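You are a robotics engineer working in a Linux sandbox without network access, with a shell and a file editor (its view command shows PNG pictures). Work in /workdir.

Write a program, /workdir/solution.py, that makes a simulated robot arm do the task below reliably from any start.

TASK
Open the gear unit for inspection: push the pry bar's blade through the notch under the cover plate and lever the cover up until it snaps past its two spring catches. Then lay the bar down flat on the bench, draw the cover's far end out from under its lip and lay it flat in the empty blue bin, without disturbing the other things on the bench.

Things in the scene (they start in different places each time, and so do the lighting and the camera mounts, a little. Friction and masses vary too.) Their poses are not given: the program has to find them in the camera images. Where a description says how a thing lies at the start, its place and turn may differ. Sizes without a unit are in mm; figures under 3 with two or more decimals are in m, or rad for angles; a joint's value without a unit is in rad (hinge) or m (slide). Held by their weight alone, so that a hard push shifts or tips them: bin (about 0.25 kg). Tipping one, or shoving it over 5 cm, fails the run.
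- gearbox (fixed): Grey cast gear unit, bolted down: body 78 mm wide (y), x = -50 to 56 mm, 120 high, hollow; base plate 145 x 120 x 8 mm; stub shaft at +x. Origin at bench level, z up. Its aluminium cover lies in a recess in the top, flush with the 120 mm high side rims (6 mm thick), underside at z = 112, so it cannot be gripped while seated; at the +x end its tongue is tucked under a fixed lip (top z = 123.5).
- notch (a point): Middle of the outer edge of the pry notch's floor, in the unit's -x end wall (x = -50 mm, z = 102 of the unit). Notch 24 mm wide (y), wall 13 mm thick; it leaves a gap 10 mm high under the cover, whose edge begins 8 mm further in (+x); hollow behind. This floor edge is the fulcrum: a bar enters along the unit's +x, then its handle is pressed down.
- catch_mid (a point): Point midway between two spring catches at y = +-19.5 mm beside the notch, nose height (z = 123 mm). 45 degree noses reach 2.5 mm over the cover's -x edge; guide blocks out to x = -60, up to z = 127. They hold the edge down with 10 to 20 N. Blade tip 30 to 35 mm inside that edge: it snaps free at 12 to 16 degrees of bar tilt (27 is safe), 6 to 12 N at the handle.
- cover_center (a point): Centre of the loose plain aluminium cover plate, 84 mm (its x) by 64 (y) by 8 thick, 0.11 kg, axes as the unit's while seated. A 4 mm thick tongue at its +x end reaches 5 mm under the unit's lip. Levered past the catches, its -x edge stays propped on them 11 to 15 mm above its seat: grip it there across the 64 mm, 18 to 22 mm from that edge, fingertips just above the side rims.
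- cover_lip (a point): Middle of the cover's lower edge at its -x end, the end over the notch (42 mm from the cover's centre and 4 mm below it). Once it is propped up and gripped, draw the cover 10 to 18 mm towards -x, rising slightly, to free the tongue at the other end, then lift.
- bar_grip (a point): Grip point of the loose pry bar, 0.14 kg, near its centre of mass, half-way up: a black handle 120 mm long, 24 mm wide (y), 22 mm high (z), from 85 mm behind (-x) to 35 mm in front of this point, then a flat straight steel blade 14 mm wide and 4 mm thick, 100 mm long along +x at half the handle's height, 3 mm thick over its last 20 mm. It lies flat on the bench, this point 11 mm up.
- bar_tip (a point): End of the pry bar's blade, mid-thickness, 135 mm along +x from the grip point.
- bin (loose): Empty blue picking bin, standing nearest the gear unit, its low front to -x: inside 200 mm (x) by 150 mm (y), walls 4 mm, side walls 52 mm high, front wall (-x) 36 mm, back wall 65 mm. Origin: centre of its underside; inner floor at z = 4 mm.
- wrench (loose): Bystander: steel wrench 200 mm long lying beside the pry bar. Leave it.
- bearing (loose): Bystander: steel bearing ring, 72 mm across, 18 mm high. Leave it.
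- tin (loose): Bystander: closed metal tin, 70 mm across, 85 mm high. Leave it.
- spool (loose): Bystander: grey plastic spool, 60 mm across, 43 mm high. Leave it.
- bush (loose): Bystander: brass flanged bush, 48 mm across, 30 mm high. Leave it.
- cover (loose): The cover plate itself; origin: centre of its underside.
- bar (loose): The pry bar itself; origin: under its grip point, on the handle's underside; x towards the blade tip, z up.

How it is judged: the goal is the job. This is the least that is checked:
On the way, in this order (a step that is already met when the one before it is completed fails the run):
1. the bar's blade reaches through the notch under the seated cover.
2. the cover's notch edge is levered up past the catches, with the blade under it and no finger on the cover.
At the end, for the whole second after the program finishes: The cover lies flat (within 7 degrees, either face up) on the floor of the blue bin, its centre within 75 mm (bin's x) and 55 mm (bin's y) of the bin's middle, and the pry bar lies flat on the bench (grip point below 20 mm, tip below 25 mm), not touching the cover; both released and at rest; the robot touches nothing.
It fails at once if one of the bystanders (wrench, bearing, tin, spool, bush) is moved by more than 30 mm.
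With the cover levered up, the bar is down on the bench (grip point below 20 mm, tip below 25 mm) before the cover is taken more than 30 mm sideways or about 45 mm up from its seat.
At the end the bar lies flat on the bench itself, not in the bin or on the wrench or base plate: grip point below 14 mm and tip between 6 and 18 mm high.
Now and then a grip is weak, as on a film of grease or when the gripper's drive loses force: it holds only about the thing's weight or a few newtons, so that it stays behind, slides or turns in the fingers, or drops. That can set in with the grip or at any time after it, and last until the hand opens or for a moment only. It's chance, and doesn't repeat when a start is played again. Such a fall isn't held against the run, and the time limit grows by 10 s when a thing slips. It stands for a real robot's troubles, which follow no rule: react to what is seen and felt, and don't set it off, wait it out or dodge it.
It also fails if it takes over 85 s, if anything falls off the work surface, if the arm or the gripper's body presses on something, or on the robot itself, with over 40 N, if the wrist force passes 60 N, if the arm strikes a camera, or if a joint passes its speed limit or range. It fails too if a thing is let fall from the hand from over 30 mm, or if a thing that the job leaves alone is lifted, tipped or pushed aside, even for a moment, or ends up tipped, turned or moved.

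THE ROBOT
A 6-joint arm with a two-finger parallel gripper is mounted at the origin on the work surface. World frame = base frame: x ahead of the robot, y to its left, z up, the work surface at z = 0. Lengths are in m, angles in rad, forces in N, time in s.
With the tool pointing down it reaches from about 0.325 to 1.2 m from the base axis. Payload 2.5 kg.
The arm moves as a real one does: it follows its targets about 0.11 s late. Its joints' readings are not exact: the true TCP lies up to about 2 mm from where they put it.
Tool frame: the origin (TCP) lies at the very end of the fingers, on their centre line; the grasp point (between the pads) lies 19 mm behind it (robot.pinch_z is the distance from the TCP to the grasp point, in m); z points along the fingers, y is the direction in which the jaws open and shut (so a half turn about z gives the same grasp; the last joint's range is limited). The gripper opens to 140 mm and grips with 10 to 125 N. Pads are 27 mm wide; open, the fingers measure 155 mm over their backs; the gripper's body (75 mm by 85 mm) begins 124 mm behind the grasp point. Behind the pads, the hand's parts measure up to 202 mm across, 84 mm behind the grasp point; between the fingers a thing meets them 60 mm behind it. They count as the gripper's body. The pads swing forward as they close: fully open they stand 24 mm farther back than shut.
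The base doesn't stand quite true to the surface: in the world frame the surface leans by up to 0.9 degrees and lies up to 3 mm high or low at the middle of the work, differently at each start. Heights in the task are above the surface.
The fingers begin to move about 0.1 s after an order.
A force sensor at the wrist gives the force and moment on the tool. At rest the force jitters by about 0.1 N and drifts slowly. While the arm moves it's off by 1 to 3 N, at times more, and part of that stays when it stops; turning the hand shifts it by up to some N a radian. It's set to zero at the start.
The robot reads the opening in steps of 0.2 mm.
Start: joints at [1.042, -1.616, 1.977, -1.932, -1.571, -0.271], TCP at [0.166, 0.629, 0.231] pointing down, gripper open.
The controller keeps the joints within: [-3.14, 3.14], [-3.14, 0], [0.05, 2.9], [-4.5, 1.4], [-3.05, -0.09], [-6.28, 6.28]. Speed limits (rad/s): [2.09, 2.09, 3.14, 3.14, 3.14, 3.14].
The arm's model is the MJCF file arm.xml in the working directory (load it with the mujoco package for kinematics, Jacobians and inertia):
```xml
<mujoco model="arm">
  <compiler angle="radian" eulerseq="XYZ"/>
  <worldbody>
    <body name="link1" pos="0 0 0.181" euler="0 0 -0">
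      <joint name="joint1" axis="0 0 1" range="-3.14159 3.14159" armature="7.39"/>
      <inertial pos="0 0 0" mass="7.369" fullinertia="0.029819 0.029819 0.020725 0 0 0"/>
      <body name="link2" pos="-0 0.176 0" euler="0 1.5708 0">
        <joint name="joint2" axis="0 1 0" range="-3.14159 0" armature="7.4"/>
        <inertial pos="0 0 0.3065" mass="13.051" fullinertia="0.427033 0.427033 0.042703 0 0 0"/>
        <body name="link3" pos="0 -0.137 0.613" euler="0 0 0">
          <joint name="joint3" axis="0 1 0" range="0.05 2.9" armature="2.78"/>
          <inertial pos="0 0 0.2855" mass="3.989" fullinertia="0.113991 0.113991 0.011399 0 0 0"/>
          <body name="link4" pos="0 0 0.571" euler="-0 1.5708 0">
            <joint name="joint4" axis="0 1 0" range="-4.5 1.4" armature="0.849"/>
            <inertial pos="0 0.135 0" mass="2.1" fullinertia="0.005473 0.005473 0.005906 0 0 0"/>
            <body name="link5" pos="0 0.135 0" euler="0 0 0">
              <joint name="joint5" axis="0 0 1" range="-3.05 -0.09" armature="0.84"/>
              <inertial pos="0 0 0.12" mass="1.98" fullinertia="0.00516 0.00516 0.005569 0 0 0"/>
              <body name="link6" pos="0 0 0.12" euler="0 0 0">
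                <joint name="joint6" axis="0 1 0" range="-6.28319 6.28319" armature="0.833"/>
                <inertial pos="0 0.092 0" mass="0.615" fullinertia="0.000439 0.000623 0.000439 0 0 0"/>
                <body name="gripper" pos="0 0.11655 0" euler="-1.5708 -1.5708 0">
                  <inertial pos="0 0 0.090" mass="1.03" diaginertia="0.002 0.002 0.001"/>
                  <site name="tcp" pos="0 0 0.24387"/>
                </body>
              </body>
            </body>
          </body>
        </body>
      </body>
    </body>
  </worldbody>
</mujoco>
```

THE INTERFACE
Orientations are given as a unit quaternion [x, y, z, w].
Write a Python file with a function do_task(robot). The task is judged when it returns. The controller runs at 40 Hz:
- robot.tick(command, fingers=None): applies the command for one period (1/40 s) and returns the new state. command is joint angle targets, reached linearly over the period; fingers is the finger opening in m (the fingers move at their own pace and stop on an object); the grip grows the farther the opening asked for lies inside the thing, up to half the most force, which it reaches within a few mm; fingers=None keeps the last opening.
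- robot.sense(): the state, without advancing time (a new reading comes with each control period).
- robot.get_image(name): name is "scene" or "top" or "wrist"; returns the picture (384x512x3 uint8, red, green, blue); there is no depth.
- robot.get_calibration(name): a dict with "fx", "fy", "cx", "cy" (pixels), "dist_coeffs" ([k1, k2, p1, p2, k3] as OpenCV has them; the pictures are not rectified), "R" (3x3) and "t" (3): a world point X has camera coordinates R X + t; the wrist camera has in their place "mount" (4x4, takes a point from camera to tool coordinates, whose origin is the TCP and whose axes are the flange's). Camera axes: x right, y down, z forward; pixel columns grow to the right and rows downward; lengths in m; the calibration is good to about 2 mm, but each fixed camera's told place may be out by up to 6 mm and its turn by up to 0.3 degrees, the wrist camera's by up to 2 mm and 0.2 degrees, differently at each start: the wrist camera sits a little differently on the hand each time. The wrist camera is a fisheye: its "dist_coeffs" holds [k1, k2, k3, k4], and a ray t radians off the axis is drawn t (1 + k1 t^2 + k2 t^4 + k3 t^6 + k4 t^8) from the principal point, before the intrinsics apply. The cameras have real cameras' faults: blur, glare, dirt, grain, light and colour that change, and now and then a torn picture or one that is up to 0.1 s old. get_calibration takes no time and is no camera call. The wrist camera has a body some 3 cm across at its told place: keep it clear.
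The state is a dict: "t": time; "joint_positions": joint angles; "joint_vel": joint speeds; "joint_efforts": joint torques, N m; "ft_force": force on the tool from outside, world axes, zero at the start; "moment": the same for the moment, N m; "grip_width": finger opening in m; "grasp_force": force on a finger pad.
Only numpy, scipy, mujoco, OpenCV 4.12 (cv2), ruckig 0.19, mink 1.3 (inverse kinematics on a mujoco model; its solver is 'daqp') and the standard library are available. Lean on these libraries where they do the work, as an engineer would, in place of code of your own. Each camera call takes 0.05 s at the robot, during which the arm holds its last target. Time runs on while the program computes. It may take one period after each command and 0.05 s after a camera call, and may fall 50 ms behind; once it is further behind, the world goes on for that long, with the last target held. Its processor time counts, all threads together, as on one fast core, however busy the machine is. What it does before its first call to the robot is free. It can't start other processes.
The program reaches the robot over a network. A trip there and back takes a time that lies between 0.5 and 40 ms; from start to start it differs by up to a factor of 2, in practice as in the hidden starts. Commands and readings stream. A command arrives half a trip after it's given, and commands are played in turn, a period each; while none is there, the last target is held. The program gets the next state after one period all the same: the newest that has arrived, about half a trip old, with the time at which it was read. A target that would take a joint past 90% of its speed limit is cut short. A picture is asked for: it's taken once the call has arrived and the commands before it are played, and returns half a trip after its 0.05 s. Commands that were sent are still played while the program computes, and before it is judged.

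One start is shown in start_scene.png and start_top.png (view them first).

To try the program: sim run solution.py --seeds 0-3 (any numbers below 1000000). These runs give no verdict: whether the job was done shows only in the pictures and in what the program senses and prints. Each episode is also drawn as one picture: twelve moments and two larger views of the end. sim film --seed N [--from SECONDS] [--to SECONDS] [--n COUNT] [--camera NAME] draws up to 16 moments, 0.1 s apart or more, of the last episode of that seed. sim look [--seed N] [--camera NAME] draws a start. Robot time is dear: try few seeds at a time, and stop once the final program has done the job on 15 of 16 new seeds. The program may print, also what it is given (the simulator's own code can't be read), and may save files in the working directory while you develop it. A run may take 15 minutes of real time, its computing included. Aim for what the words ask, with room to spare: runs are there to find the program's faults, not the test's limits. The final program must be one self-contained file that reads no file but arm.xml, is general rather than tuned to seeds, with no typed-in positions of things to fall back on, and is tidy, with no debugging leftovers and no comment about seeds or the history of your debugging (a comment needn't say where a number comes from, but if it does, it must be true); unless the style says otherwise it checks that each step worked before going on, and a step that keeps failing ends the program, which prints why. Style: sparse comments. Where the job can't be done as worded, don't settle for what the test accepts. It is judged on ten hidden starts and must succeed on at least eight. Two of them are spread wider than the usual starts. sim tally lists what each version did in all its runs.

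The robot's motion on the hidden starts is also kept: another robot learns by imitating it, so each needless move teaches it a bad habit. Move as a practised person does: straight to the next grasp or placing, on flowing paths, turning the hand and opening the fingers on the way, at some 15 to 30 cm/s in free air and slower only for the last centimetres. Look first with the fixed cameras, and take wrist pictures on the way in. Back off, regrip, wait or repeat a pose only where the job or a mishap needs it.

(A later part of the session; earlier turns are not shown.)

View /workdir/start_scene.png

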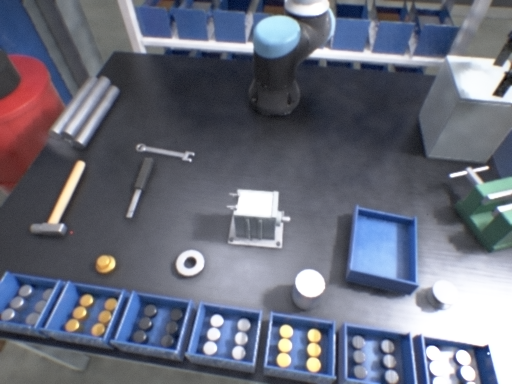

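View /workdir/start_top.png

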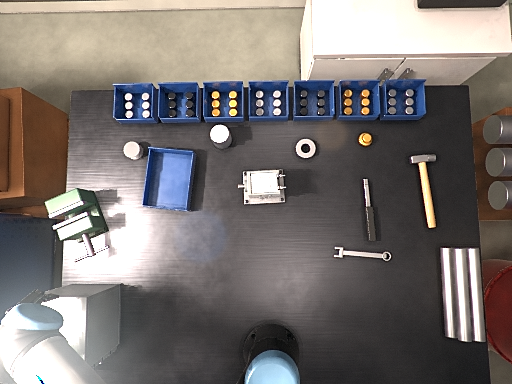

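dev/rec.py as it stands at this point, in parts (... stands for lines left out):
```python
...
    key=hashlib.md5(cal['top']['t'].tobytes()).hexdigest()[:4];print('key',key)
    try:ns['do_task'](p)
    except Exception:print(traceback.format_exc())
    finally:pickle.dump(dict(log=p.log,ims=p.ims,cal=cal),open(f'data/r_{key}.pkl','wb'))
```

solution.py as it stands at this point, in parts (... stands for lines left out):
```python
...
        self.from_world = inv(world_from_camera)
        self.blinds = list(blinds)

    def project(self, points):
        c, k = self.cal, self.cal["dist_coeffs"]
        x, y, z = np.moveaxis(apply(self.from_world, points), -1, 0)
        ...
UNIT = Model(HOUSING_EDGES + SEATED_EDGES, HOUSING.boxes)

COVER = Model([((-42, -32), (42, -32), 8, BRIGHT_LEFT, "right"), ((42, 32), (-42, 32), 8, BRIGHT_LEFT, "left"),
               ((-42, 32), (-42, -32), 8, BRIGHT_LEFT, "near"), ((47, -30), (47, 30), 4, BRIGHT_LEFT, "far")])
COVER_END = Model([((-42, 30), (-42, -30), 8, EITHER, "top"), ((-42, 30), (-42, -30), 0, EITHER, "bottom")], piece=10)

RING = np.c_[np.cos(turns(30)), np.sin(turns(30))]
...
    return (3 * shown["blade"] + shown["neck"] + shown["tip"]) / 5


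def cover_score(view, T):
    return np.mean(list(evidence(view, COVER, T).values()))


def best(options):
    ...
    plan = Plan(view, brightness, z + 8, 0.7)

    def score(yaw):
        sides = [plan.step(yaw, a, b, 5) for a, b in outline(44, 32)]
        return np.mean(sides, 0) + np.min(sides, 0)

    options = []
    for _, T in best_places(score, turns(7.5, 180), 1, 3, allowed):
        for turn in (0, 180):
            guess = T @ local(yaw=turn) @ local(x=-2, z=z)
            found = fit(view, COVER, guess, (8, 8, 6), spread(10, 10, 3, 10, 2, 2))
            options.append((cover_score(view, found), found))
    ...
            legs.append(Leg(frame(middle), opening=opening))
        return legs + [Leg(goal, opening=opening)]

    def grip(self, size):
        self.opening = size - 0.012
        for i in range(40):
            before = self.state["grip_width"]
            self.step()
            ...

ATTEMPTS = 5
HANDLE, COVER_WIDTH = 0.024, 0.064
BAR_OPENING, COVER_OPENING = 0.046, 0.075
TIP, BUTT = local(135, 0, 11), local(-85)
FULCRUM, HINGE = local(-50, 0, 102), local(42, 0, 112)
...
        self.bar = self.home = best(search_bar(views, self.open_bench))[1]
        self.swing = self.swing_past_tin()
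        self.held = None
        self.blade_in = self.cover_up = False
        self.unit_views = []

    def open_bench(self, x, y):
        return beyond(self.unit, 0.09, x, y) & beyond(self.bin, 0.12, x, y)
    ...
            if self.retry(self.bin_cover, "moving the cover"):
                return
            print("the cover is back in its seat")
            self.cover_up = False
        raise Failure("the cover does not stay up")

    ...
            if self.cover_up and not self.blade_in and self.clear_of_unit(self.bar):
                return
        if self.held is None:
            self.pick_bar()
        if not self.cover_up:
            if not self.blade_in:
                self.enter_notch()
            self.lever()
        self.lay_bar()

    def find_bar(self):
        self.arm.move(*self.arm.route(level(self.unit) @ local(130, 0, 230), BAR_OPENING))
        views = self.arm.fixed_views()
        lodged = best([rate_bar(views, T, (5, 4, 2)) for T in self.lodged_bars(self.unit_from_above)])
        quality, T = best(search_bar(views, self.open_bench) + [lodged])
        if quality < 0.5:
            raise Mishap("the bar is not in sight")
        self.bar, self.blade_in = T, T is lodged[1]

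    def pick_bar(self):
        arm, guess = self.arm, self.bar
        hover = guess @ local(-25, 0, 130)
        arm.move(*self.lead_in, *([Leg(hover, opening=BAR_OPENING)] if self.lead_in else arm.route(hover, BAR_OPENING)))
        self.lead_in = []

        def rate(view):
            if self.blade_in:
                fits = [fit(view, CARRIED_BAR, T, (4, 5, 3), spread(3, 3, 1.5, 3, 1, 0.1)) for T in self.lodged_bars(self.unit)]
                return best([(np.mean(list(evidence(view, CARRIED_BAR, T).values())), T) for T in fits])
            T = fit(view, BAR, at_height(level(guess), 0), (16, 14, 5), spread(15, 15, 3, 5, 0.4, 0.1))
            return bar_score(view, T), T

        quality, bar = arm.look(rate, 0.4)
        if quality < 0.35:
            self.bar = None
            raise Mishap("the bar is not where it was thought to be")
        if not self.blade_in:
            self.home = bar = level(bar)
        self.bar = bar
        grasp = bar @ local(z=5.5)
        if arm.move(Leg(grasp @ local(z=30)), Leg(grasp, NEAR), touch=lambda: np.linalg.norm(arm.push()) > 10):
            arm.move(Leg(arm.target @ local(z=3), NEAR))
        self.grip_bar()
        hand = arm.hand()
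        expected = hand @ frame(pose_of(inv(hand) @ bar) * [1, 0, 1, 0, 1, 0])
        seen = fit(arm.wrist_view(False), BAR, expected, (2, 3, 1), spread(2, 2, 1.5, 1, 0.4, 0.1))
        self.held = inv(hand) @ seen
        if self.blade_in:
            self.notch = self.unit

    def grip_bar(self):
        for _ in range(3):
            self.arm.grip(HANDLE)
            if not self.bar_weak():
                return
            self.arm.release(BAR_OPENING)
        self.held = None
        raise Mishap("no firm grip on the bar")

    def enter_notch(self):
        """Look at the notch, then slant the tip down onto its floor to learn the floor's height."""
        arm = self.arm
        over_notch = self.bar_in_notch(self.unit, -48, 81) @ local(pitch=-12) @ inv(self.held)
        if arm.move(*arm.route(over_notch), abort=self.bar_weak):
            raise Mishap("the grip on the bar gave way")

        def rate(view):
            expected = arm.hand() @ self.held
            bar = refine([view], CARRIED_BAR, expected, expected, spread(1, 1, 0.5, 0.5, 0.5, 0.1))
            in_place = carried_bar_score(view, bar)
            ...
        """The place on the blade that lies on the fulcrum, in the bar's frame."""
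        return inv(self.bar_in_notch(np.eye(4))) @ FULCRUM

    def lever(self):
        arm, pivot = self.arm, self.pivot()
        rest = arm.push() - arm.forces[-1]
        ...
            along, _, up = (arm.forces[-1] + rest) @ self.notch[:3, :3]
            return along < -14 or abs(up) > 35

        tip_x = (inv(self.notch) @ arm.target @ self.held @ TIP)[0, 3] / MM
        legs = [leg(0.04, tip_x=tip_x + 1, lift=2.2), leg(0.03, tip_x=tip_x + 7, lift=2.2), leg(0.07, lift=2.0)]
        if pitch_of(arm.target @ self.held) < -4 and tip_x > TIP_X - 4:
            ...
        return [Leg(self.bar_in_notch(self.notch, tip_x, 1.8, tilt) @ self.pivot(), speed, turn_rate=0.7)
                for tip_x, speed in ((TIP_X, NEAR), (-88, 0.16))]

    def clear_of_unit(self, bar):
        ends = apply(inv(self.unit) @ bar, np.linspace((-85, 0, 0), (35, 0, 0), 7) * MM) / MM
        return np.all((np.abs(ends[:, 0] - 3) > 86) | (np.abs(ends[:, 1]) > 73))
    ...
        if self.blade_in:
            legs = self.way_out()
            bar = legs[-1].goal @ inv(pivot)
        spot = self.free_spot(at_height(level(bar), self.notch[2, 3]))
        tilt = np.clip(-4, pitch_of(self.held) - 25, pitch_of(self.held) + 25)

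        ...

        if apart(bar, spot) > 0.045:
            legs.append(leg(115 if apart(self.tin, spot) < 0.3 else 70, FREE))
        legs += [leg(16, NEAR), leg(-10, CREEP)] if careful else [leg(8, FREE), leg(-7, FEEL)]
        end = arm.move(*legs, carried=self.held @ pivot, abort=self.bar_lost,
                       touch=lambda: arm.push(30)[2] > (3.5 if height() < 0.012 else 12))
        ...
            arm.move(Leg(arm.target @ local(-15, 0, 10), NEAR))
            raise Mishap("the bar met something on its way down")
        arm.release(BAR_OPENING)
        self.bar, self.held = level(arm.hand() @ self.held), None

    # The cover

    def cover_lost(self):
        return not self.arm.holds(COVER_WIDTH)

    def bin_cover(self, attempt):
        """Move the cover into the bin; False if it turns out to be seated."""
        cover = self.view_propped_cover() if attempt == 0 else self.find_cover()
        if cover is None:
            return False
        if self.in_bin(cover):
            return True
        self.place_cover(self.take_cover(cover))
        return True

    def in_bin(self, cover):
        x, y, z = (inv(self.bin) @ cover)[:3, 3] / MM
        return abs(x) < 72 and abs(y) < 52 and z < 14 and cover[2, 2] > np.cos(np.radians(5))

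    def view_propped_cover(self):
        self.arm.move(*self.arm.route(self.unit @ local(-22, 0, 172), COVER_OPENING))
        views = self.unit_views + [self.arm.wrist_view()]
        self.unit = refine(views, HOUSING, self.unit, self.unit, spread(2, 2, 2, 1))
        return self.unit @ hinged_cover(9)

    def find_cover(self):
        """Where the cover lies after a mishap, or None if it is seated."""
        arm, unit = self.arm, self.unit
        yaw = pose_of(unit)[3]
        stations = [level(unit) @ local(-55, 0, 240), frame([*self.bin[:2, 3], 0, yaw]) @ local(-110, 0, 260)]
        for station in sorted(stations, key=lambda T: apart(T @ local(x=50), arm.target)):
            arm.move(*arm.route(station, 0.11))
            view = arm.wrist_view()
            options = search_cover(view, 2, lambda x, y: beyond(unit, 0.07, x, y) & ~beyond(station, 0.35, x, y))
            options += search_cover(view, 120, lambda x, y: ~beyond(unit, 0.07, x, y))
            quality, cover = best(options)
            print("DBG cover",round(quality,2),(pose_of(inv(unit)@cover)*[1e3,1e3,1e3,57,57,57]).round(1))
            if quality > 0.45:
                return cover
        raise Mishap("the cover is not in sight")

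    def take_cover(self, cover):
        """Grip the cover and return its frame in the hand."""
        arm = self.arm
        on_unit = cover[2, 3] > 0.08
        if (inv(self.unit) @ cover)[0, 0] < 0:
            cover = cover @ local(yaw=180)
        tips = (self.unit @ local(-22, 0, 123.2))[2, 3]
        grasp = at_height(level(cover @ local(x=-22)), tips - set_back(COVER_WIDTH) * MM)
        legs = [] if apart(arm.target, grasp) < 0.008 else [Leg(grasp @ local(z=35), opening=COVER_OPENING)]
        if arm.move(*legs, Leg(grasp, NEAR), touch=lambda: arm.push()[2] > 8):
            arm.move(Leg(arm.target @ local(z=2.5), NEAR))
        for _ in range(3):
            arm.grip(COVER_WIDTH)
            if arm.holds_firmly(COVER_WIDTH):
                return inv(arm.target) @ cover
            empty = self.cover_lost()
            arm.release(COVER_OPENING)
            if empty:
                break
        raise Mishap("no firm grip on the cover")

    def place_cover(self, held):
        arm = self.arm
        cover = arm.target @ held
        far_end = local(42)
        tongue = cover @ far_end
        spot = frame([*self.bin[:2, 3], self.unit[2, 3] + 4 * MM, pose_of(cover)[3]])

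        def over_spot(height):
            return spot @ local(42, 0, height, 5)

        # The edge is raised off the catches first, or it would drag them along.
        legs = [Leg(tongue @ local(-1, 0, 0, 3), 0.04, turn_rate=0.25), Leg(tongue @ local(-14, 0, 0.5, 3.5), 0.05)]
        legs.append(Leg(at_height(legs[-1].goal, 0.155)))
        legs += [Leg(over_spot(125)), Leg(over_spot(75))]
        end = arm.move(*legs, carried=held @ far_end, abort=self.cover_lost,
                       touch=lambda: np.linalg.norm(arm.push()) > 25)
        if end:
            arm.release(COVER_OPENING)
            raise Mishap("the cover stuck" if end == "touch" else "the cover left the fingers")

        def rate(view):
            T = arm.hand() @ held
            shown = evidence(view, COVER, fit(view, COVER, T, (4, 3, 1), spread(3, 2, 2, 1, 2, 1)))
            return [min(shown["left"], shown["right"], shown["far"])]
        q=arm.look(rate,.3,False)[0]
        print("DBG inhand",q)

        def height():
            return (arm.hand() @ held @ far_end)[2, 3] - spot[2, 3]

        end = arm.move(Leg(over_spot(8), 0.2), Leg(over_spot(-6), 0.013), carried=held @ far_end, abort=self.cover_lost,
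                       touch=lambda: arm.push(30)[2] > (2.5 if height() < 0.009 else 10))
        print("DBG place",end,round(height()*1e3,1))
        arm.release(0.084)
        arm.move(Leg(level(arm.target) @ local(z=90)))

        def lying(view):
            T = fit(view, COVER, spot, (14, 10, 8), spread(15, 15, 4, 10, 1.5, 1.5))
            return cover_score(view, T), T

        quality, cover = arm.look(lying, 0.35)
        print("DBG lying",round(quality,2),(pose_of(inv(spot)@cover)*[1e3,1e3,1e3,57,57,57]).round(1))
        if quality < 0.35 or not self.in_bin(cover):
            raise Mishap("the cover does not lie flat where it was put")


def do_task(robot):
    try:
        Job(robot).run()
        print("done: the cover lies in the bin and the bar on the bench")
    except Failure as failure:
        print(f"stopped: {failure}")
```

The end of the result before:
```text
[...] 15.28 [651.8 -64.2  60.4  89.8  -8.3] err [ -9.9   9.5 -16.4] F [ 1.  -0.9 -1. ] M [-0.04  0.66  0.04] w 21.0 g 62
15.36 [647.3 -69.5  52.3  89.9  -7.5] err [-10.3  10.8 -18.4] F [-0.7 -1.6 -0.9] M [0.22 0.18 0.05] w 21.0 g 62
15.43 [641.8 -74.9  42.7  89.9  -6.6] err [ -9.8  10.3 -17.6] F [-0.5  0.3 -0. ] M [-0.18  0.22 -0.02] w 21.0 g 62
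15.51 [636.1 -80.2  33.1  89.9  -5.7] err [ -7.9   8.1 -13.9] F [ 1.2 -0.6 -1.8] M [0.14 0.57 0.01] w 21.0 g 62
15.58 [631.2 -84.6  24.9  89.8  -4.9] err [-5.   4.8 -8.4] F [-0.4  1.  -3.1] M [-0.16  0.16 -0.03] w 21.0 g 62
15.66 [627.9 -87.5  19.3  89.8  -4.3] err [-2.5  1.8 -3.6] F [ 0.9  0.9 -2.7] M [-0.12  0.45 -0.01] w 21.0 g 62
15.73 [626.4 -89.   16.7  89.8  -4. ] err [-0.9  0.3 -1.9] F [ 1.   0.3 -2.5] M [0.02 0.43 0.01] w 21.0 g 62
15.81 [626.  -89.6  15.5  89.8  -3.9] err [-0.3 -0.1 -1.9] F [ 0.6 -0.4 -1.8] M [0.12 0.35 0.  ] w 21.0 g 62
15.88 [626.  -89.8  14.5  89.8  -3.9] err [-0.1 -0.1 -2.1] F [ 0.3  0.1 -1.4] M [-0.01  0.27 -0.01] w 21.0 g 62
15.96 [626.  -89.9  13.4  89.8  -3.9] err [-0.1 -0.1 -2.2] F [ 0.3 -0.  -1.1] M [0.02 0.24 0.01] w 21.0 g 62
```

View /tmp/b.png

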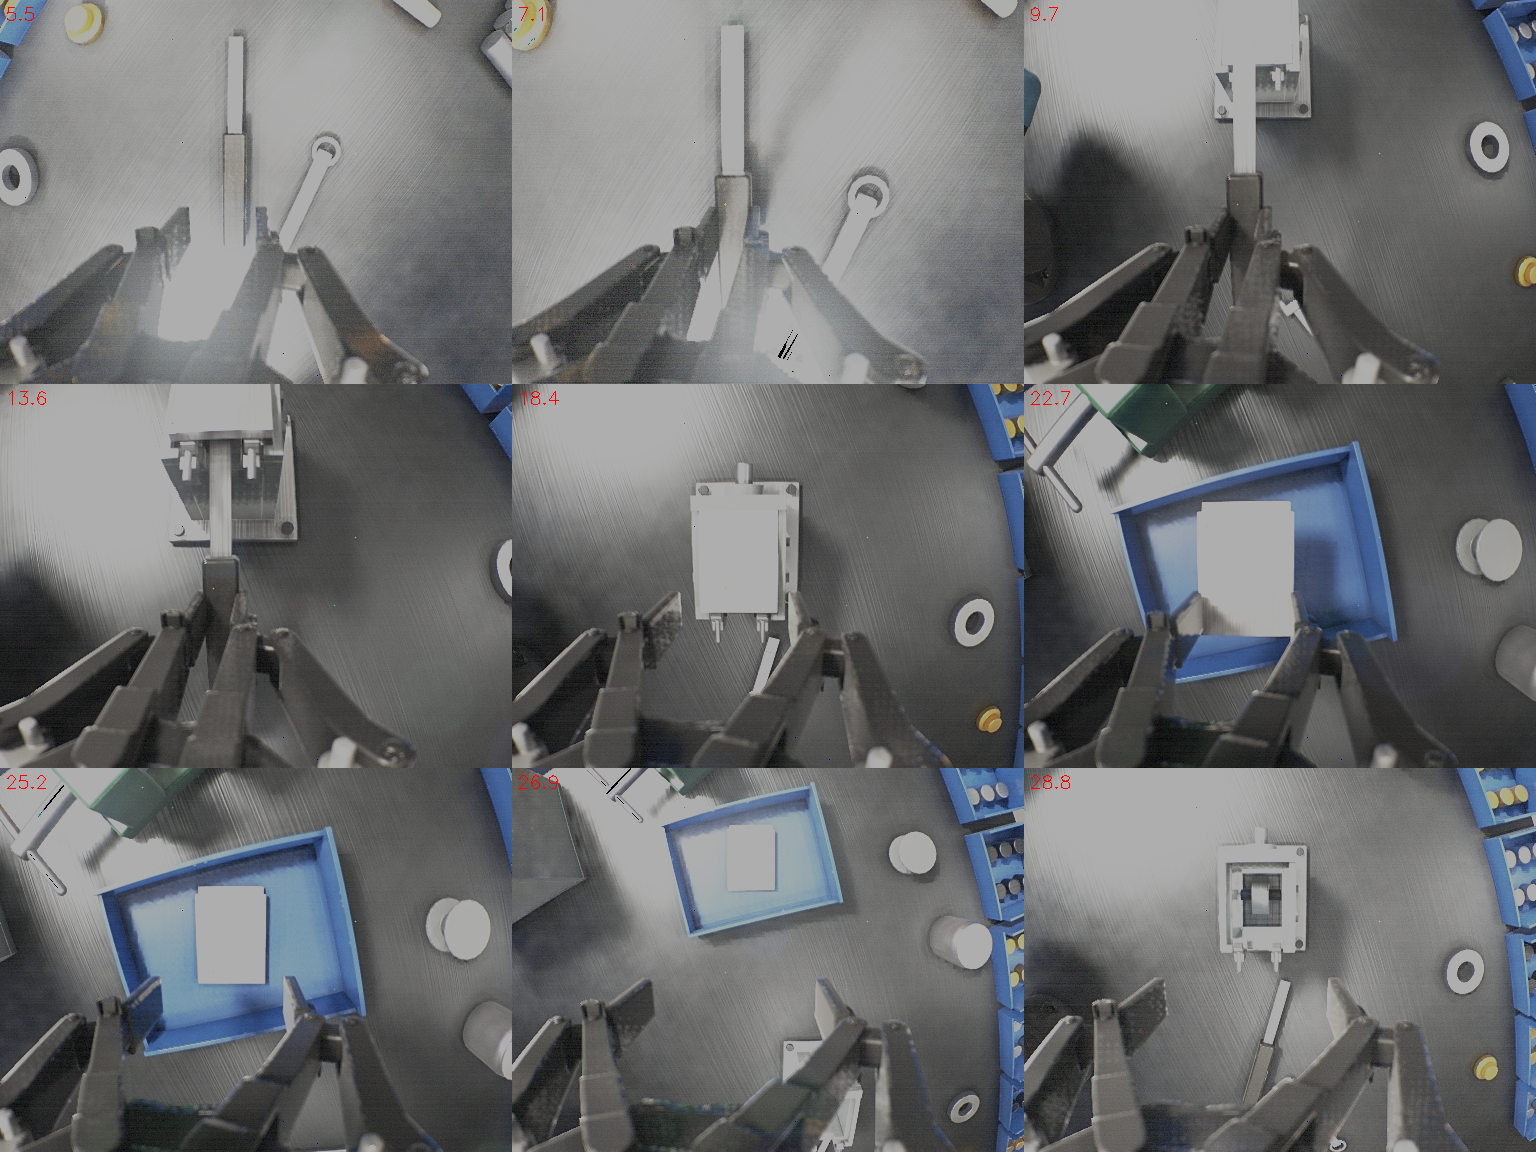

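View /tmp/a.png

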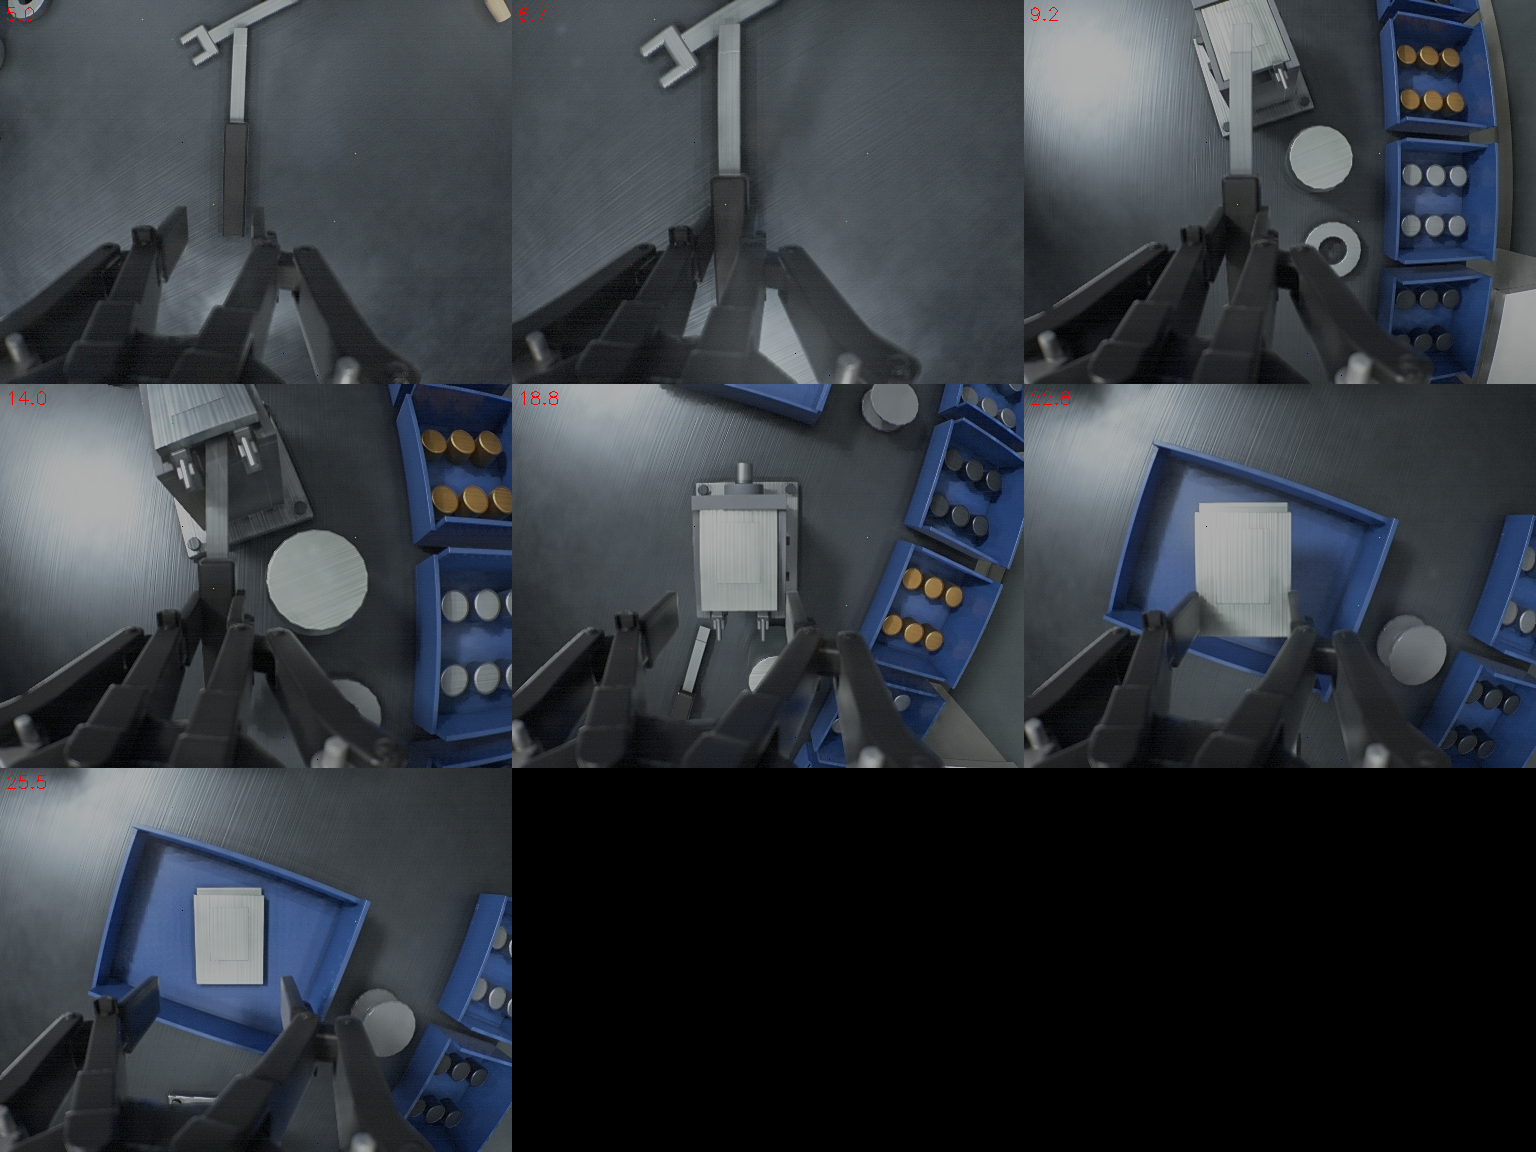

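```bash
cd /workdir; python - <<'E'
s=open('solution.py').read()
def rep(a,b,n=1):
    global s
    assert s.count(a)>=1,a
    s=s.replace(a,b)
rep('((47, -30), (47, 30), 4','((49, -28), (49, 28), 4')
rep('''    def project(self, points):''','''    def in_red(self):
        """Judge brightness by red light alone, in which the blue bin is dark."""
        self.grey = cv2.GaussianBlur(np.ascontiguousarray(self.rgb[..., 0]), (0, 0), 0.7)
        return self

    def project(self, points):''')
rep('''def cover_score(view, T):
    return np.mean(list(evidence(view, COVER, T).values()))
''','''def patchiness(view, T, half_x, half_y):
    """Spread of the log brightness over a rectangle on the top of a cover at frame T."""
    points = np.stack(np.meshgrid(np.linspace(-half_x, half_x, 15), np.linspace(-half_y, half_y, 11), [8]), -1)
    dark, bright = np.quantile(sample(brightness(view), view.project(apply(T, points[:, :, 0] * MM))), [0.08, 0.9])
    return bright - dark


def cover_score(view, T):
    shown = list(evidence(view, COVER, T).values())
    return (np.mean(shown) + np.min(shown)) / 2 - max(patchiness(view, T, 36, 26) - 0.3, 0)
''')
rep("outline(44, 32)","outline(45, 32)");rep("local(x=-2, z=z)","local(x=-3, z=z)")
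rep('''    def grip(self, size):
        self.opening = size - 0.012
''','''    def grip(self, size, gently=False):
        while gently and self.opening > size:
            self.opening -= 0.6 * MM
            self.step()
            if np.linalg.norm(self.push()) > 10:
                self.release(self.opening + 0.008)
                raise Mishap("a finger met something while closing")
        self.opening = size - 0.012
''')
rep("BAR_OPENING, COVER_OPENING = 0.046, 0.075","BAR_OPENING, COVER_OPENING = 0.040, 0.075")
rep("        self.unit_views = []\n","        self.unit_views, self.false_bars, self.lead_in = [], [], []\n        self.empty_grips = 0\n")
rep("            self.cover_up = False\n        raise","            self.cover_up, self.empty_grips = False, 0\n        raise")
rep("            self.pick_bar()\n","            self.pick_bar(careful=attempt > 0)\n")
a=s.index("    def find_bar");b=s.index("    def enter_notch")
s=s[:a]+'''    def find_bar(self):
        """Move out of the fixed cameras' way and search the bench and the notch."""
        self.arm.move(*self.arm.route(level(self.unit) @ local(130, 0, 230), BAR_OPENING))
        views = self.arm.fixed_views()
        lodged = best([rate_bar(views, T, (5, 4, 2)) for T in self.lodged_bars(self.unit_from_above)])
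        quality, T = best([(score - 0.15 * sum(apart(T, false) < 0.02 for false in self.false_bars), T)
                           for score, T in search_bar(views, self.open_bench) + [lodged]])
        if quality < 0.5:
            raise Mishap("the bar is not in sight")
        self.bar, self.blade_in = T, T is lodged[1]
        print("DBG find",round(quality,2),round(lodged[0],2),self.blade_in,(pose_of(T)*[1e3,1e3,1e3,57,57,57]).round())

    def pick_bar(self, careful):
        arm, guess = self.arm, self.bar
        hover = guess @ local(-25, 0, 130)
        if self.lead_in:
            arm.move(*self.lead_in, Leg(hover, opening=BAR_OPENING))
            self.lead_in = []
        elif apart(arm.target, guess) > 0.03:
            arm.move(*arm.route(hover, BAR_OPENING))
        elif arm.opening < BAR_OPENING:
            arm.release(BAR_OPENING)

        def lying(view):
            T = fit(view, BAR, level(guess), (16, 14, 5), spread(15, 15, 3, 5, 0.4, 0.1))
            return bar_score(view, T), level(T)

        def lodged(view):
            fits = [fit(view, CARRIED_BAR, T, (3, 5, 3), spread(3, 3, 1, 3, 1, 0.1)) for T in self.lodged_bars(self.unit)]
            return best([(carried_bar_score(view, T), T) for T in fits])

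        quality, bar = arm.look(lodged if self.blade_in else lying, 0.4)
        print("DBG pick",round(quality,2),(pose_of(inv(guess)@bar)*[1e3,1e3,1e3,57,57,57]).round(1))
        if quality < 0.33:
            self.false_bars.append(guess)
            self.bar = None
            raise Mishap("the bar is not where it was thought to be")
        self.bar = bar
        if self.blade_in:
            self.notch = self.unit
        else:
            self.home = bar

        grasp = bar @ local(z=5.5)
        height = (inv(grasp) @ arm.target)[2, 3]
        legs = [Leg(grasp @ local(z=30))] if height > 0.035 else []
        legs += [Leg(grasp @ local(z=6), NEAR)] if careful and height > 0.012 else []
        if arm.move(*legs, Leg(grasp, FEEL if careful else NEAR), touch=lambda: np.linalg.norm(arm.push()) > 8):
            arm.move(Leg(arm.target @ local(z=3), NEAR))
        arm.grip(HANDLE)
        hand = arm.hand()
        expected = hand @ frame(pose_of(inv(hand) @ bar) * [1, 0, 1, 0, 1, 0])
        seen = fit(arm.wrist_view(False), BAR, expected, (2, 3, 1), spread(2, 2, 1.5, 1, 0.4, 0.1))
        if self.bar_weak():
            raise Mishap("no firm grip on the bar")
        self.held = inv(hand) @ seen

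'''+s[b:]
rep('''    def lever(self):''','''    def tip_depth(self):
        return (inv(self.notch) @ self.arm.target @ self.held @ TIP)[0, 3] / MM

    def cover_raised(self, view):
        """How clearly a wrist picture shows the cover's end face above the rims, and the picture."""
        view.blinds += BAR.solids(self.arm.hand() @ self.held)
        shown = [evidence(view, COVER_END, self.unit @ hinged_cover(tilt)) for tilt in np.arange(7, 15, 0.4)]
        return max(min(end.values()) for end in shown), view

    def lever(self):''')
a=s.index("        tip_x = (inv(self.notch) @ arm.target @ self.held @ TIP)");b=s.index("    def clear_of_unit")
s=s[:a]+'''        tip_x, legs = self.tip_depth(), []
        if tip_x < TIP_X - 4:
            legs = [leg(0.04, tip_x=tip_x + 1, lift=2.2), leg(0.03, tip_x=min(tip_x + 7, TIP_X), lift=2.2),
                    leg(0.07, lift=2.0), leg(NEAR, 0.38, tilt=6)]
        legs.append(leg(0.15, 0.38, tilt=LEVER_TILT))
        end = arm.move(*legs, carried=self.held @ pivot, touch=jammed, abort=self.bar_weak)
        tilt = -pitch_of(arm.target @ self.held)
        raised, view = arm.look(self.cover_raised, 0.3)
        print("DBG lever",end,round(raised,2),round(tilt))
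        self.cover_up = tilt > 12 and raised > 0.28
        if self.bar_lost():
            self.bar = self.held = None
            raise Mishap("the bar fell from the fingers")
        if self.cover_up:
            self.unit_views.append(view)
        elif end == "touch" or self.tip_depth() < -25:
            arm.move(*self.way_out(), carried=self.held @ pivot, abort=self.bar_lost)
            self.blade_in = False
            raise Mishap("the blade did not get in under the cover")
        else:
            self.leave_in_notch(tilt)

    def leave_in_notch(self, tilt):
        """Let go of the bar for a fresh grip; the seated cover holds it up by its blade."""
        arm, pivot = self.arm, self.pivot()
        resting = min(self.lodged_bars(self.notch), key=lambda T: abs(
            (inv(self.notch) @ T @ TIP)[0, 3] / MM - self.tip_depth()))
        arm.move(Leg(resting @ pivot, NEAR, turn_rate=0.5), carried=self.held @ pivot)
        self.cover_up = tilt > 12 and arm.look(self.cover_raised, 0.3)[0] > 0.28
        if not self.cover_up:
            arm.release(BAR_OPENING)
            self.bar, self.held = resting, None
            raise Mishap("the bar slipped and the cover is still seated")

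    def way_out(self):
        """Legs of the pivot that draw the blade out of the notch."""
        tilt = 10 if self.cover_up else 2
        return [Leg(self.bar_in_notch(self.notch, tip_x, 1.8, tilt) @ self.pivot(), speed, turn_rate=0.7)
                for tip_x, speed in ((min(self.tip_depth() + 3, TIP_X), NEAR), (-88, 0.16))]

'''+s[b:]
rep("spot = self.free_spot(at_height(level(bar), self.notch[2, 3]))","spot = self.free_spot(at_height(level(bar), (self.unit[2, 3] + self.notch[2, 3]) / 2))")
rep("[leg(8, FREE), leg(-7, FEEL)]","[leg(6, FREE), leg(-9, FEEL)]")
rep("        self.bar, self.held = level(arm.hand() @ self.held), None\n","        self.bar, self.held = at_height(level(arm.hand() @ self.held), spot[2, 3]), None\n")
a=s.index("    def bin_cover");b=s.index("def do_task")
s=s[:a]+'''    def bin_cover(self, attempt):
        """Move the cover into the bin; False if it turns out to be seated."""
        if self.empty_grips > 1:
            return False
        cover = self.find_cover() if attempt else self.view_propped_cover()
        if not self.in_bin(cover):
            self.place_cover(self.take_cover(cover, careful=attempt > 0))
        return True

    def in_bin(self, cover):
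        x, y, z = (inv(self.bin) @ cover)[:3, 3] / MM
        return abs(x) < 75 and abs(y) < 55 and z < 20 and cover[2, 2] > np.cos(np.radians(6))

    def in_recess(self, cover):
        x, y, z, yaw = pose_of(inv(self.unit) @ cover)[:4]
        return abs(y) < 0.003 and z > 0.1 and x < 0.004 and abs(yaw) < 0.06

    def view_propped_cover(self):
        self.arm.move(*self.arm.route(self.unit @ local(-22, 0, 172), COVER_OPENING))
        views = self.unit_views + [self.arm.wrist_view()]
        self.unit = refine(views, HOUSING, self.unit, self.unit, spread(2, 2, 2, 1))
        return self.unit @ hinged_cover(9)

    def find_cover(self):
        """Look for the cover on the unit, on the bench and in the bin, nearest place first."""
        arm, unit = self.arm, self.unit
        over_unit = level(unit) @ local(-45, 0, 200)
        over_bin = frame([*self.bin[:2, 3], 0, pose_of(unit)[3]]) @ local(-120, 0, 250)
        between = level(unit) @ local(45, 0, 280)
        stations = sorted([over_unit, over_bin], key=lambda T: apart(T @ local(x=50), arm.target)) + [between]
        for station in stations:
            arm.move(*arm.route(station, 0.11))
            view = arm.wrist_view().in_red()
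            print("DBG patch",patchiness(view, unit @ local(z=112), 28, 22))
            if station is over_unit and patchiness(view, unit @ local(z=112), 28, 22) < 0.4:
                slid = [unit @ local(x=x) @ hinged_cover(9) for x in np.arange(-30, 12, 0.5)]
                return max(slid, key=lambda T: Profiles(view, COVER_NOSE, T, 0).strength.sum())
            options = search_cover(view, 2, lambda x, y: beyond(unit, 0.07, x, y) & ~beyond(station, 0.35, x, y))
            options += search_cover(view, 120, lambda x, y: ~beyond(unit, 0.07, x, y))
            quality, cover = best(options)
            print("DBG cover",round(quality,2),(pose_of(inv(unit)@cover)*[1e3,1e3,1e3,57,57,57]).round(1))
            if quality > 0.4:
                return cover
        raise Mishap("the cover is not in sight")

    def hand_fits(self, hand):
        """Whether the open hand stays clear of the unit, the bin's walls and the tin."""
        points = apply(hand, MM * np.array([(x, side * y, z) for x in (-19, 0, 19) for side in (-1, 1) for y, z in
                                            ((40, 0), (52, 0), (52, 50), (75, 75), (85, 105), (40, 105), (0, 105))]))
        x, y, z = apply(inv(self.unit), points).T / MM
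        hits = (x > -75) & (x < 60) & (np.abs(y) < 46) & (z < 120)
        hits |= (x > 50) & (x < 95) & (np.abs(y) < 25) & (z < 90)
        hits |= (np.abs(x - 3) < 75) & (np.abs(y) < 63) & (z < 12)
        x, y, z = apply(inv(self.bin), points).T / MM
        hits |= (np.abs(np.maximum(np.abs(x) - 102, np.abs(y) - 77)) < 8) & (z < 70)
        hits |= ~beyond(self.tin, 0.042, *points.T[:2]) & (z < 90)
        return not hits.any()

    def take_cover(self, cover, careful):
        """Grip the cover across its width and return its frame in the hand."""
        arm = self.arm
        if (inv(self.unit) @ cover)[0, 0] < 0:
            cover = cover @ local(yaw=180)
        on_unit = cover[2, 3] > 0.08
        tips = (self.unit @ local(-22, 0, 123.2 - self.empty_grips))[2, 3] if on_unit else cover[2, 3] - 8 * MM
        opening = COVER_OPENING if self.in_recess(cover) else 0.084
        grasps = [at_height(level(cover @ local(x=x)), tips - set_back(COVER_WIDTH) * MM) for x in (-22, 0, 22)]
        grasp = next((T for T in grasps if self.in_recess(cover) or self.hand_fits(T)), None)
        if grasp is None:
            raise Failure("the cover lies where the fingers cannot get at it")
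        legs = [Leg(grasp, NEAR)]
        if careful:
            legs = [Leg(at_height(grasp, 0.16), opening=opening), Leg(grasp @ local(z=6 if on_unit else 16), NEAR),
                    Leg(grasp @ local(z=0 if on_unit else -6), CREEP)]
        if arm.move(*legs, touch=lambda: arm.push()[2] > 6):
            arm.move(Leg(arm.target @ local(z=set_back(opening) - set_back(COVER_WIDTH) + 1), NEAR))
        for _ in range(3):
            arm.grip(COVER_WIDTH, gently=careful)
            if arm.holds_firmly(COVER_WIDTH):
                return inv(arm.target) @ cover
            empty = self.cover_lost()
            arm.release(opening)
            if empty:
                self.empty_grips += self.in_recess(cover)
                break
        raise Mishap("no firm grip on the cover")

    def place_cover(self, held):
        """Free the tongue, carry the cover over and set it down far end first."""
        arm = self.arm
        cover, far_end = arm.target @ held, local(42)
        tongue = cover @ far_end
        spot = frame([*self.bin[:2, 3], self.unit[2, 3] + 4 * MM, pose_of(cover)[3]])

        def over_spot(height, x=0):
            return spot @ local(42 + x, 0, height, 5)

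        legs = []
        if self.in_recess(cover):
            # The near edge is raised off the catches first, or it would drag them along.
            draw = np.clip(14 + (inv(self.unit) @ cover)[0, 3] / MM, 4, 14)
            legs = [Leg(tongue @ local(-1, 0, 0, 3), 0.04, turn_rate=0.25), Leg(tongue @ local(-draw, 0, 0.5, 3.5), 0.05)]
        legs += [Leg(at_height(legs[-1].goal if legs else tongue, 0.16)), Leg(over_spot(125)), Leg(over_spot(75))]
        end = arm.move(*legs, carried=held @ far_end, abort=self.cover_lost, touch=lambda: np.linalg.norm(arm.push()) > 25)
        if end:
            if self.cover_lost() or self.in_recess(arm.target @ held) and arm.target[2, 3] < 0.135:
                arm.release(COVER_OPENING)
            raise Mishap("the cover caught on something" if end == "touch" else "the cover left the fingers")

        def in_hand(view):
            T = align(view.in_red(), COVER, arm.hand() @ held, (8, 3, 1))
            shown = evidence(view, COVER, refine([view], COVER, T, T, spread(2, 2, 1.5, 1, 1.5, 1)))
            return [min(shown["left"], shown["right"], shown["far"])]

        def height():
            return (arm.hand() @ held @ far_end)[2, 3] - spot[2, 3]

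        legs = [Leg(over_spot(7), 0.2)]
        q = arm.look(in_hand, 0.3, settle=False)[0]
        print("DBG inhand",q)
        if q < 0.3:
            # A cover that has swung down is trailed along the floor so that it folds flat.
            legs = [Leg(over_spot(75, 45), NEAR), Leg(over_spot(7), 0.04)]
        end = arm.move(*legs, Leg(over_spot(-7), 0.013), carried=held @ far_end, abort=self.cover_lost,
                       touch=lambda: arm.push(30)[2] > (2.5 if height() < 0.008 else 14))
        print("DBG place",end,round(height()*1e3,1))
        arm.release(0.084)
        arm.move(Leg(at_height(level(arm.target), 0.11)))

        def lying(view):
            T = fit(view.in_red(), COVER, spot, (14, 10, 8), spread(15, 15, 3, 10, 1.5, 1.5))
            return cover_score(view, T), T

        quality, cover = arm.look(lying, 0.35)
        print("DBG lying",round(quality,2),(pose_of(inv(spot)@cover)*[1e3,1e3,1e3,57,57,57]).round(1))
        if quality < 0.3 or not self.in_bin(cover):
            raise Mishap("the cover does not lie flat where it was put")


'''+s[b:]
rep("COVER_END = ",'COVER_NOSE = Model([((-42, 12), (-42, -12), 8, BRIGHT_LEFT, "near")], piece=8)\nCOVER_END = ')
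rep("        if self.empty_grips > 1:\n            return False\n","        if self.empty_grips > 1:\n            return False\n        if not self.cover_lost():\n            raise Failure(\"the cover is caught in mid-air\")\n")
open('solution.py','w').write(s)
E
cat > dev/rec.py <<'E'
import pickle,numpy as np,traceback,hashlib,json,sys
np.set_printoptions(suppress=True)
ns={};exec(compile(open('solution.py').read(),'solution.py','exec'),ns)
class Proxy:
    """Records; optional injected fault [method, seconds after it starts, kind, duration]."""
    def __init__(s,r,fault):s.r=r;s.log=[];s.ims=[];s.fault=fault;s.t0=None;s.on=False;s.done=False;s.t=0
    def patch(s,st):
        if s.on and s.fault[2]=='grease' and st['grip_width']>s.size-.003:st=dict(st,grasp_force=62.,grip_width=s.size-.003)
        return st
    def tick(s,q,f=None):
        if s.fault and s.t0 is not None and not s.done:
            if not s.on and s.t>=s.t0+s.fault[1]:s.on=True;s.size=f+.012;s.ton=s.t;print('INJECT',s.fault,round(s.t,2))
            if s.on and (f>s.size or s.t>s.ton+s.fault[3]):s.on=False;s.done=True
            if s.on:
                g=s.r.sense()
                if s.fault[2]=='drop':f=s.size+.002
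                elif g['grip_width']>s.size-.0045:f=s.size-s.fault[4]*1e-3
        st=s.r.tick(q,f);s.t=st['t'];s.log.append((np.array(q),f,st));return s.patch(st)
    def sense(s):return s.patch(s.r.sense())
    def get_calibration(s,n):return s.r.get_calibration(n)
    def get_image(s,n):
        im=s.r.get_image(n);s.ims.append((n,im,s.r.sense()));return im
def do_task(robot):
    cal={n:robot.get_calibration(n) for n in('top','scene','wrist')}
    key=hashlib.md5(cal['top']['t'].tobytes()).hexdigest()[:4];print('key',key)
    p=Proxy(robot,json.load(open('dev/faults.json')).get(key))
    if p.fault:
        J=ns['Job'];m=getattr(J,p.fault[0])
        def w(self,*a,**k):
            if p.t0 is None:p.t0=p.t
            return m(self,*a,**k)
        setattr(J,p.fault[0],w)
    try:ns['do_task'](p)
    except Exception:print(traceback.format_exc())
    finally:pickle.dump(dict(log=p.log,ims=p.ims,cal=cal),open(f'data/r_{key}.pkl','wb'))
E
echo '{}' > dev/faults.json; sim run dev/rec.py --seeds 8-15
```

```text
seed 8: ran (21.64 s, 0.38 s of it while the program computed)
  peaks (forces smoothed over 0.04 s; joint_speed as a share of its limit): {'wrist_N': 10.8, 'joint_speed': 0.52}
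  printed:
    key 5aa7
    DBG pick 0.79 [ 1.5  4.4 -0.4 -1.4  0.   0. ]
    DBG look 0.66 0.66
    DBG touch touch [-43.8  -0.  104.8] -0.2 3.4
    DBG lever None 0.55 24
    DBG lay touch -1.4 0.03
    20.3 s, moving the cover: the cover left the fingers
    stopped: the cover is caught in mid-air
seed 9: ran (26.41 s, 0.37 s of it while the program computed)
  peaks (forces smoothed over 0.04 s; joint_speed as a share of its limit): {'wrist_N': 10.96, 'joint_speed': 0.39}
  printed:
    key 430d
    DBG pick 0.74 [-1.7  5.5  0.7 -0.1  0.   0. ]
    DBG look 0.49 0.49
    DBG touch touch [-43.9  -0.1 104.9] -0.6 3.3
    DBG lever None 0.48 24
    DBG lay touch 1.7 0.058
    DBG inhand 0.44586772
    DBG place touch -2.1
    DBG lying 0.82 [ 1.3 -1.5  2.6 -0.2 -0.1  0.6]
    done: the cover lies in the bin and the bar on the bench
seed 10: ran (26.06 s, 0.38 s of it while the program computed)
  peaks (forces smoothed over 0.04 s; joint_speed as a share of its limit): {'wrist_N': 13.01, 'joint_speed': 0.45}
  printed:
    key c5a9
    DBG pick 0.74 [ 4.8  3.5 -1.5 -1.7  0.   0. ]
    DBG look 0.7 0.7
    DBG touch touch [-43.3  -0.  104.3] -0.5 3.5
    DBG lever None 0.81 24
    DBG lay touch -4.4 0.022
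    DBG inhand 0.8341472
    DBG place touch 3.4
    DBG lying 0.81 [ 1.5  0.8  8.5 -0.3 -0.7  1.2]
    done: the cover lies in the bin and the bar on the bench
seed 11: ran (25.9 s, 0.43 s of it while the program computed)
  peaks (forces smoothed over 0.04 s; joint_speed as a share of its limit): {'wrist_N': 11.69, 'joint_speed': 0.38}
  printed:
    key a945
    DBG pick 0.72 [ 1.2 -8.4  1.4 -0.3  0.   0. ]
    DBG look 0.62 0.62
    DBG touch touch [-39.1  -0.  100.2] -0.5 3.2
    DBG lever None 0.54 24
    DBG lay touch 6.6 0.03
    DBG inhand 0.8152299
    DBG place touch -2.6
    DBG lying 0.86 [ 1.4 -2.1  2.4  0.1 -0.   0.5]
    done: the cover lies in the bin and the bar on the bench
seed 12: ran (22.32 s, 0.38 s of it while the program computed)
  peaks (forces smoothed over 0.04 s; joint_speed as a share of its limit): {'wrist_N': 8.27, 'joint_speed': 0.51}
  printed:
    key 00d8
    DBG pick 0.77 [0.  5.7 2.6 0.4 0.  0. ]
    DBG look 0.57 0.57
    DBG touch touch [-41.1  -0.1 102.2] -0.5 2.4
    DBG lever None 0.49 24
    DBG lay touch -2.2 0.078
    21.0 s, moving the cover: the cover left the fingers
    stopped: the cover is caught in mid-air
seed 13: ran (25.37 s, 0.36 s of it while the program computed)
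  peaks (forces smoothed over 0.04 s; joint_speed as a share of its limit): {'wrist_N': 13.36, 'joint_speed': 0.62}
  printed:
    key 952d
    DBG pick 0.72 [ 2.4  4.  -1.5  0.3  0.   0. ]
    DBG look 0.5 0.5
    DBG touch touch [-41.9  -0.1 103. ] -1.0 3.6
    DBG lever None 0.69 24
    DBG lay touch 0.5 0.032
    DBG inhand 0.87000674
    DBG place touch 6.9
    DBG lying 0.86 [ 1.4 -2.1  5.1 -0.  -0.1  0.5]
    done: the cover lies in the bin and the bar on the bench
seed 14: ran (27.86 s, 0.33 s of it while the program computed)
  peaks (forces smoothed over 0.04 s; joint_speed as a share of its limit): {'wrist_N': 11.51, 'joint_speed': 0.4}
  printed:
    key 4141
    DBG pick 0.71 [ 0.2  5.3 -0.3  0.3  0.   0. ]
    DBG look 0.69 0.69
    DBG touch touch [-43.6  -0.  104.6] -0.4 2.9
    DBG lever None 0.74 22
    DBG lay touch -1.6 0.058
    DBG inhand 0.7418678
    DBG place touch -4.4
    DBG lying 0.79 [ 1.3 -1.1  1.1  0.  -0.2  0. ]
    done: the cover lies in the bin and the bar on the bench
seed 15: ran (27.01 s, 0.55 s of it while the program computed)
  peaks (forces smoothed over 0.04 s; joint_speed as a share of its limit): {'wrist_N': 10.3, 'joint_speed': 0.52}
  printed:
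    key 27c2
    DBG pick 0.8 [ 4.3  4.6 -2.6  0.7  0.   0. ]
    DBG look 0.66 0.66
    DBG touch touch [-44.5  -0.1 105.6] -0.8 2.8
    DBG lever None 0.69 24
    DBG lay touch -3.1 0.02
    DBG inhand 0.81204396
    DBG place touch 0.9
    DBG lying 0.88 [ 1.7  1.2  5.1 -0.5 -0.6  0.8]
    done: the cover lies in the bin and the bar on the bench
seed 8 drawn, picture: /workdir/pics/film_45_8.png
seed 9 drawn, picture: /workdir/pics/film_45_9.png
seed 10 drawn, picture: /workdir/pics/film_45_10.png
seed 11 drawn, picture: /workdir/pics/film_45_11.png
seed 12 drawn, picture: /workdir/pics/film_45_12.png
seed 13 drawn, picture: /workdir/pics/film_45_13.png
seed 14 drawn, picture: /workdir/pics/film_45_14.png
seed 15 drawn, picture: /workdir/pics/film_45_15.png
8 run
```

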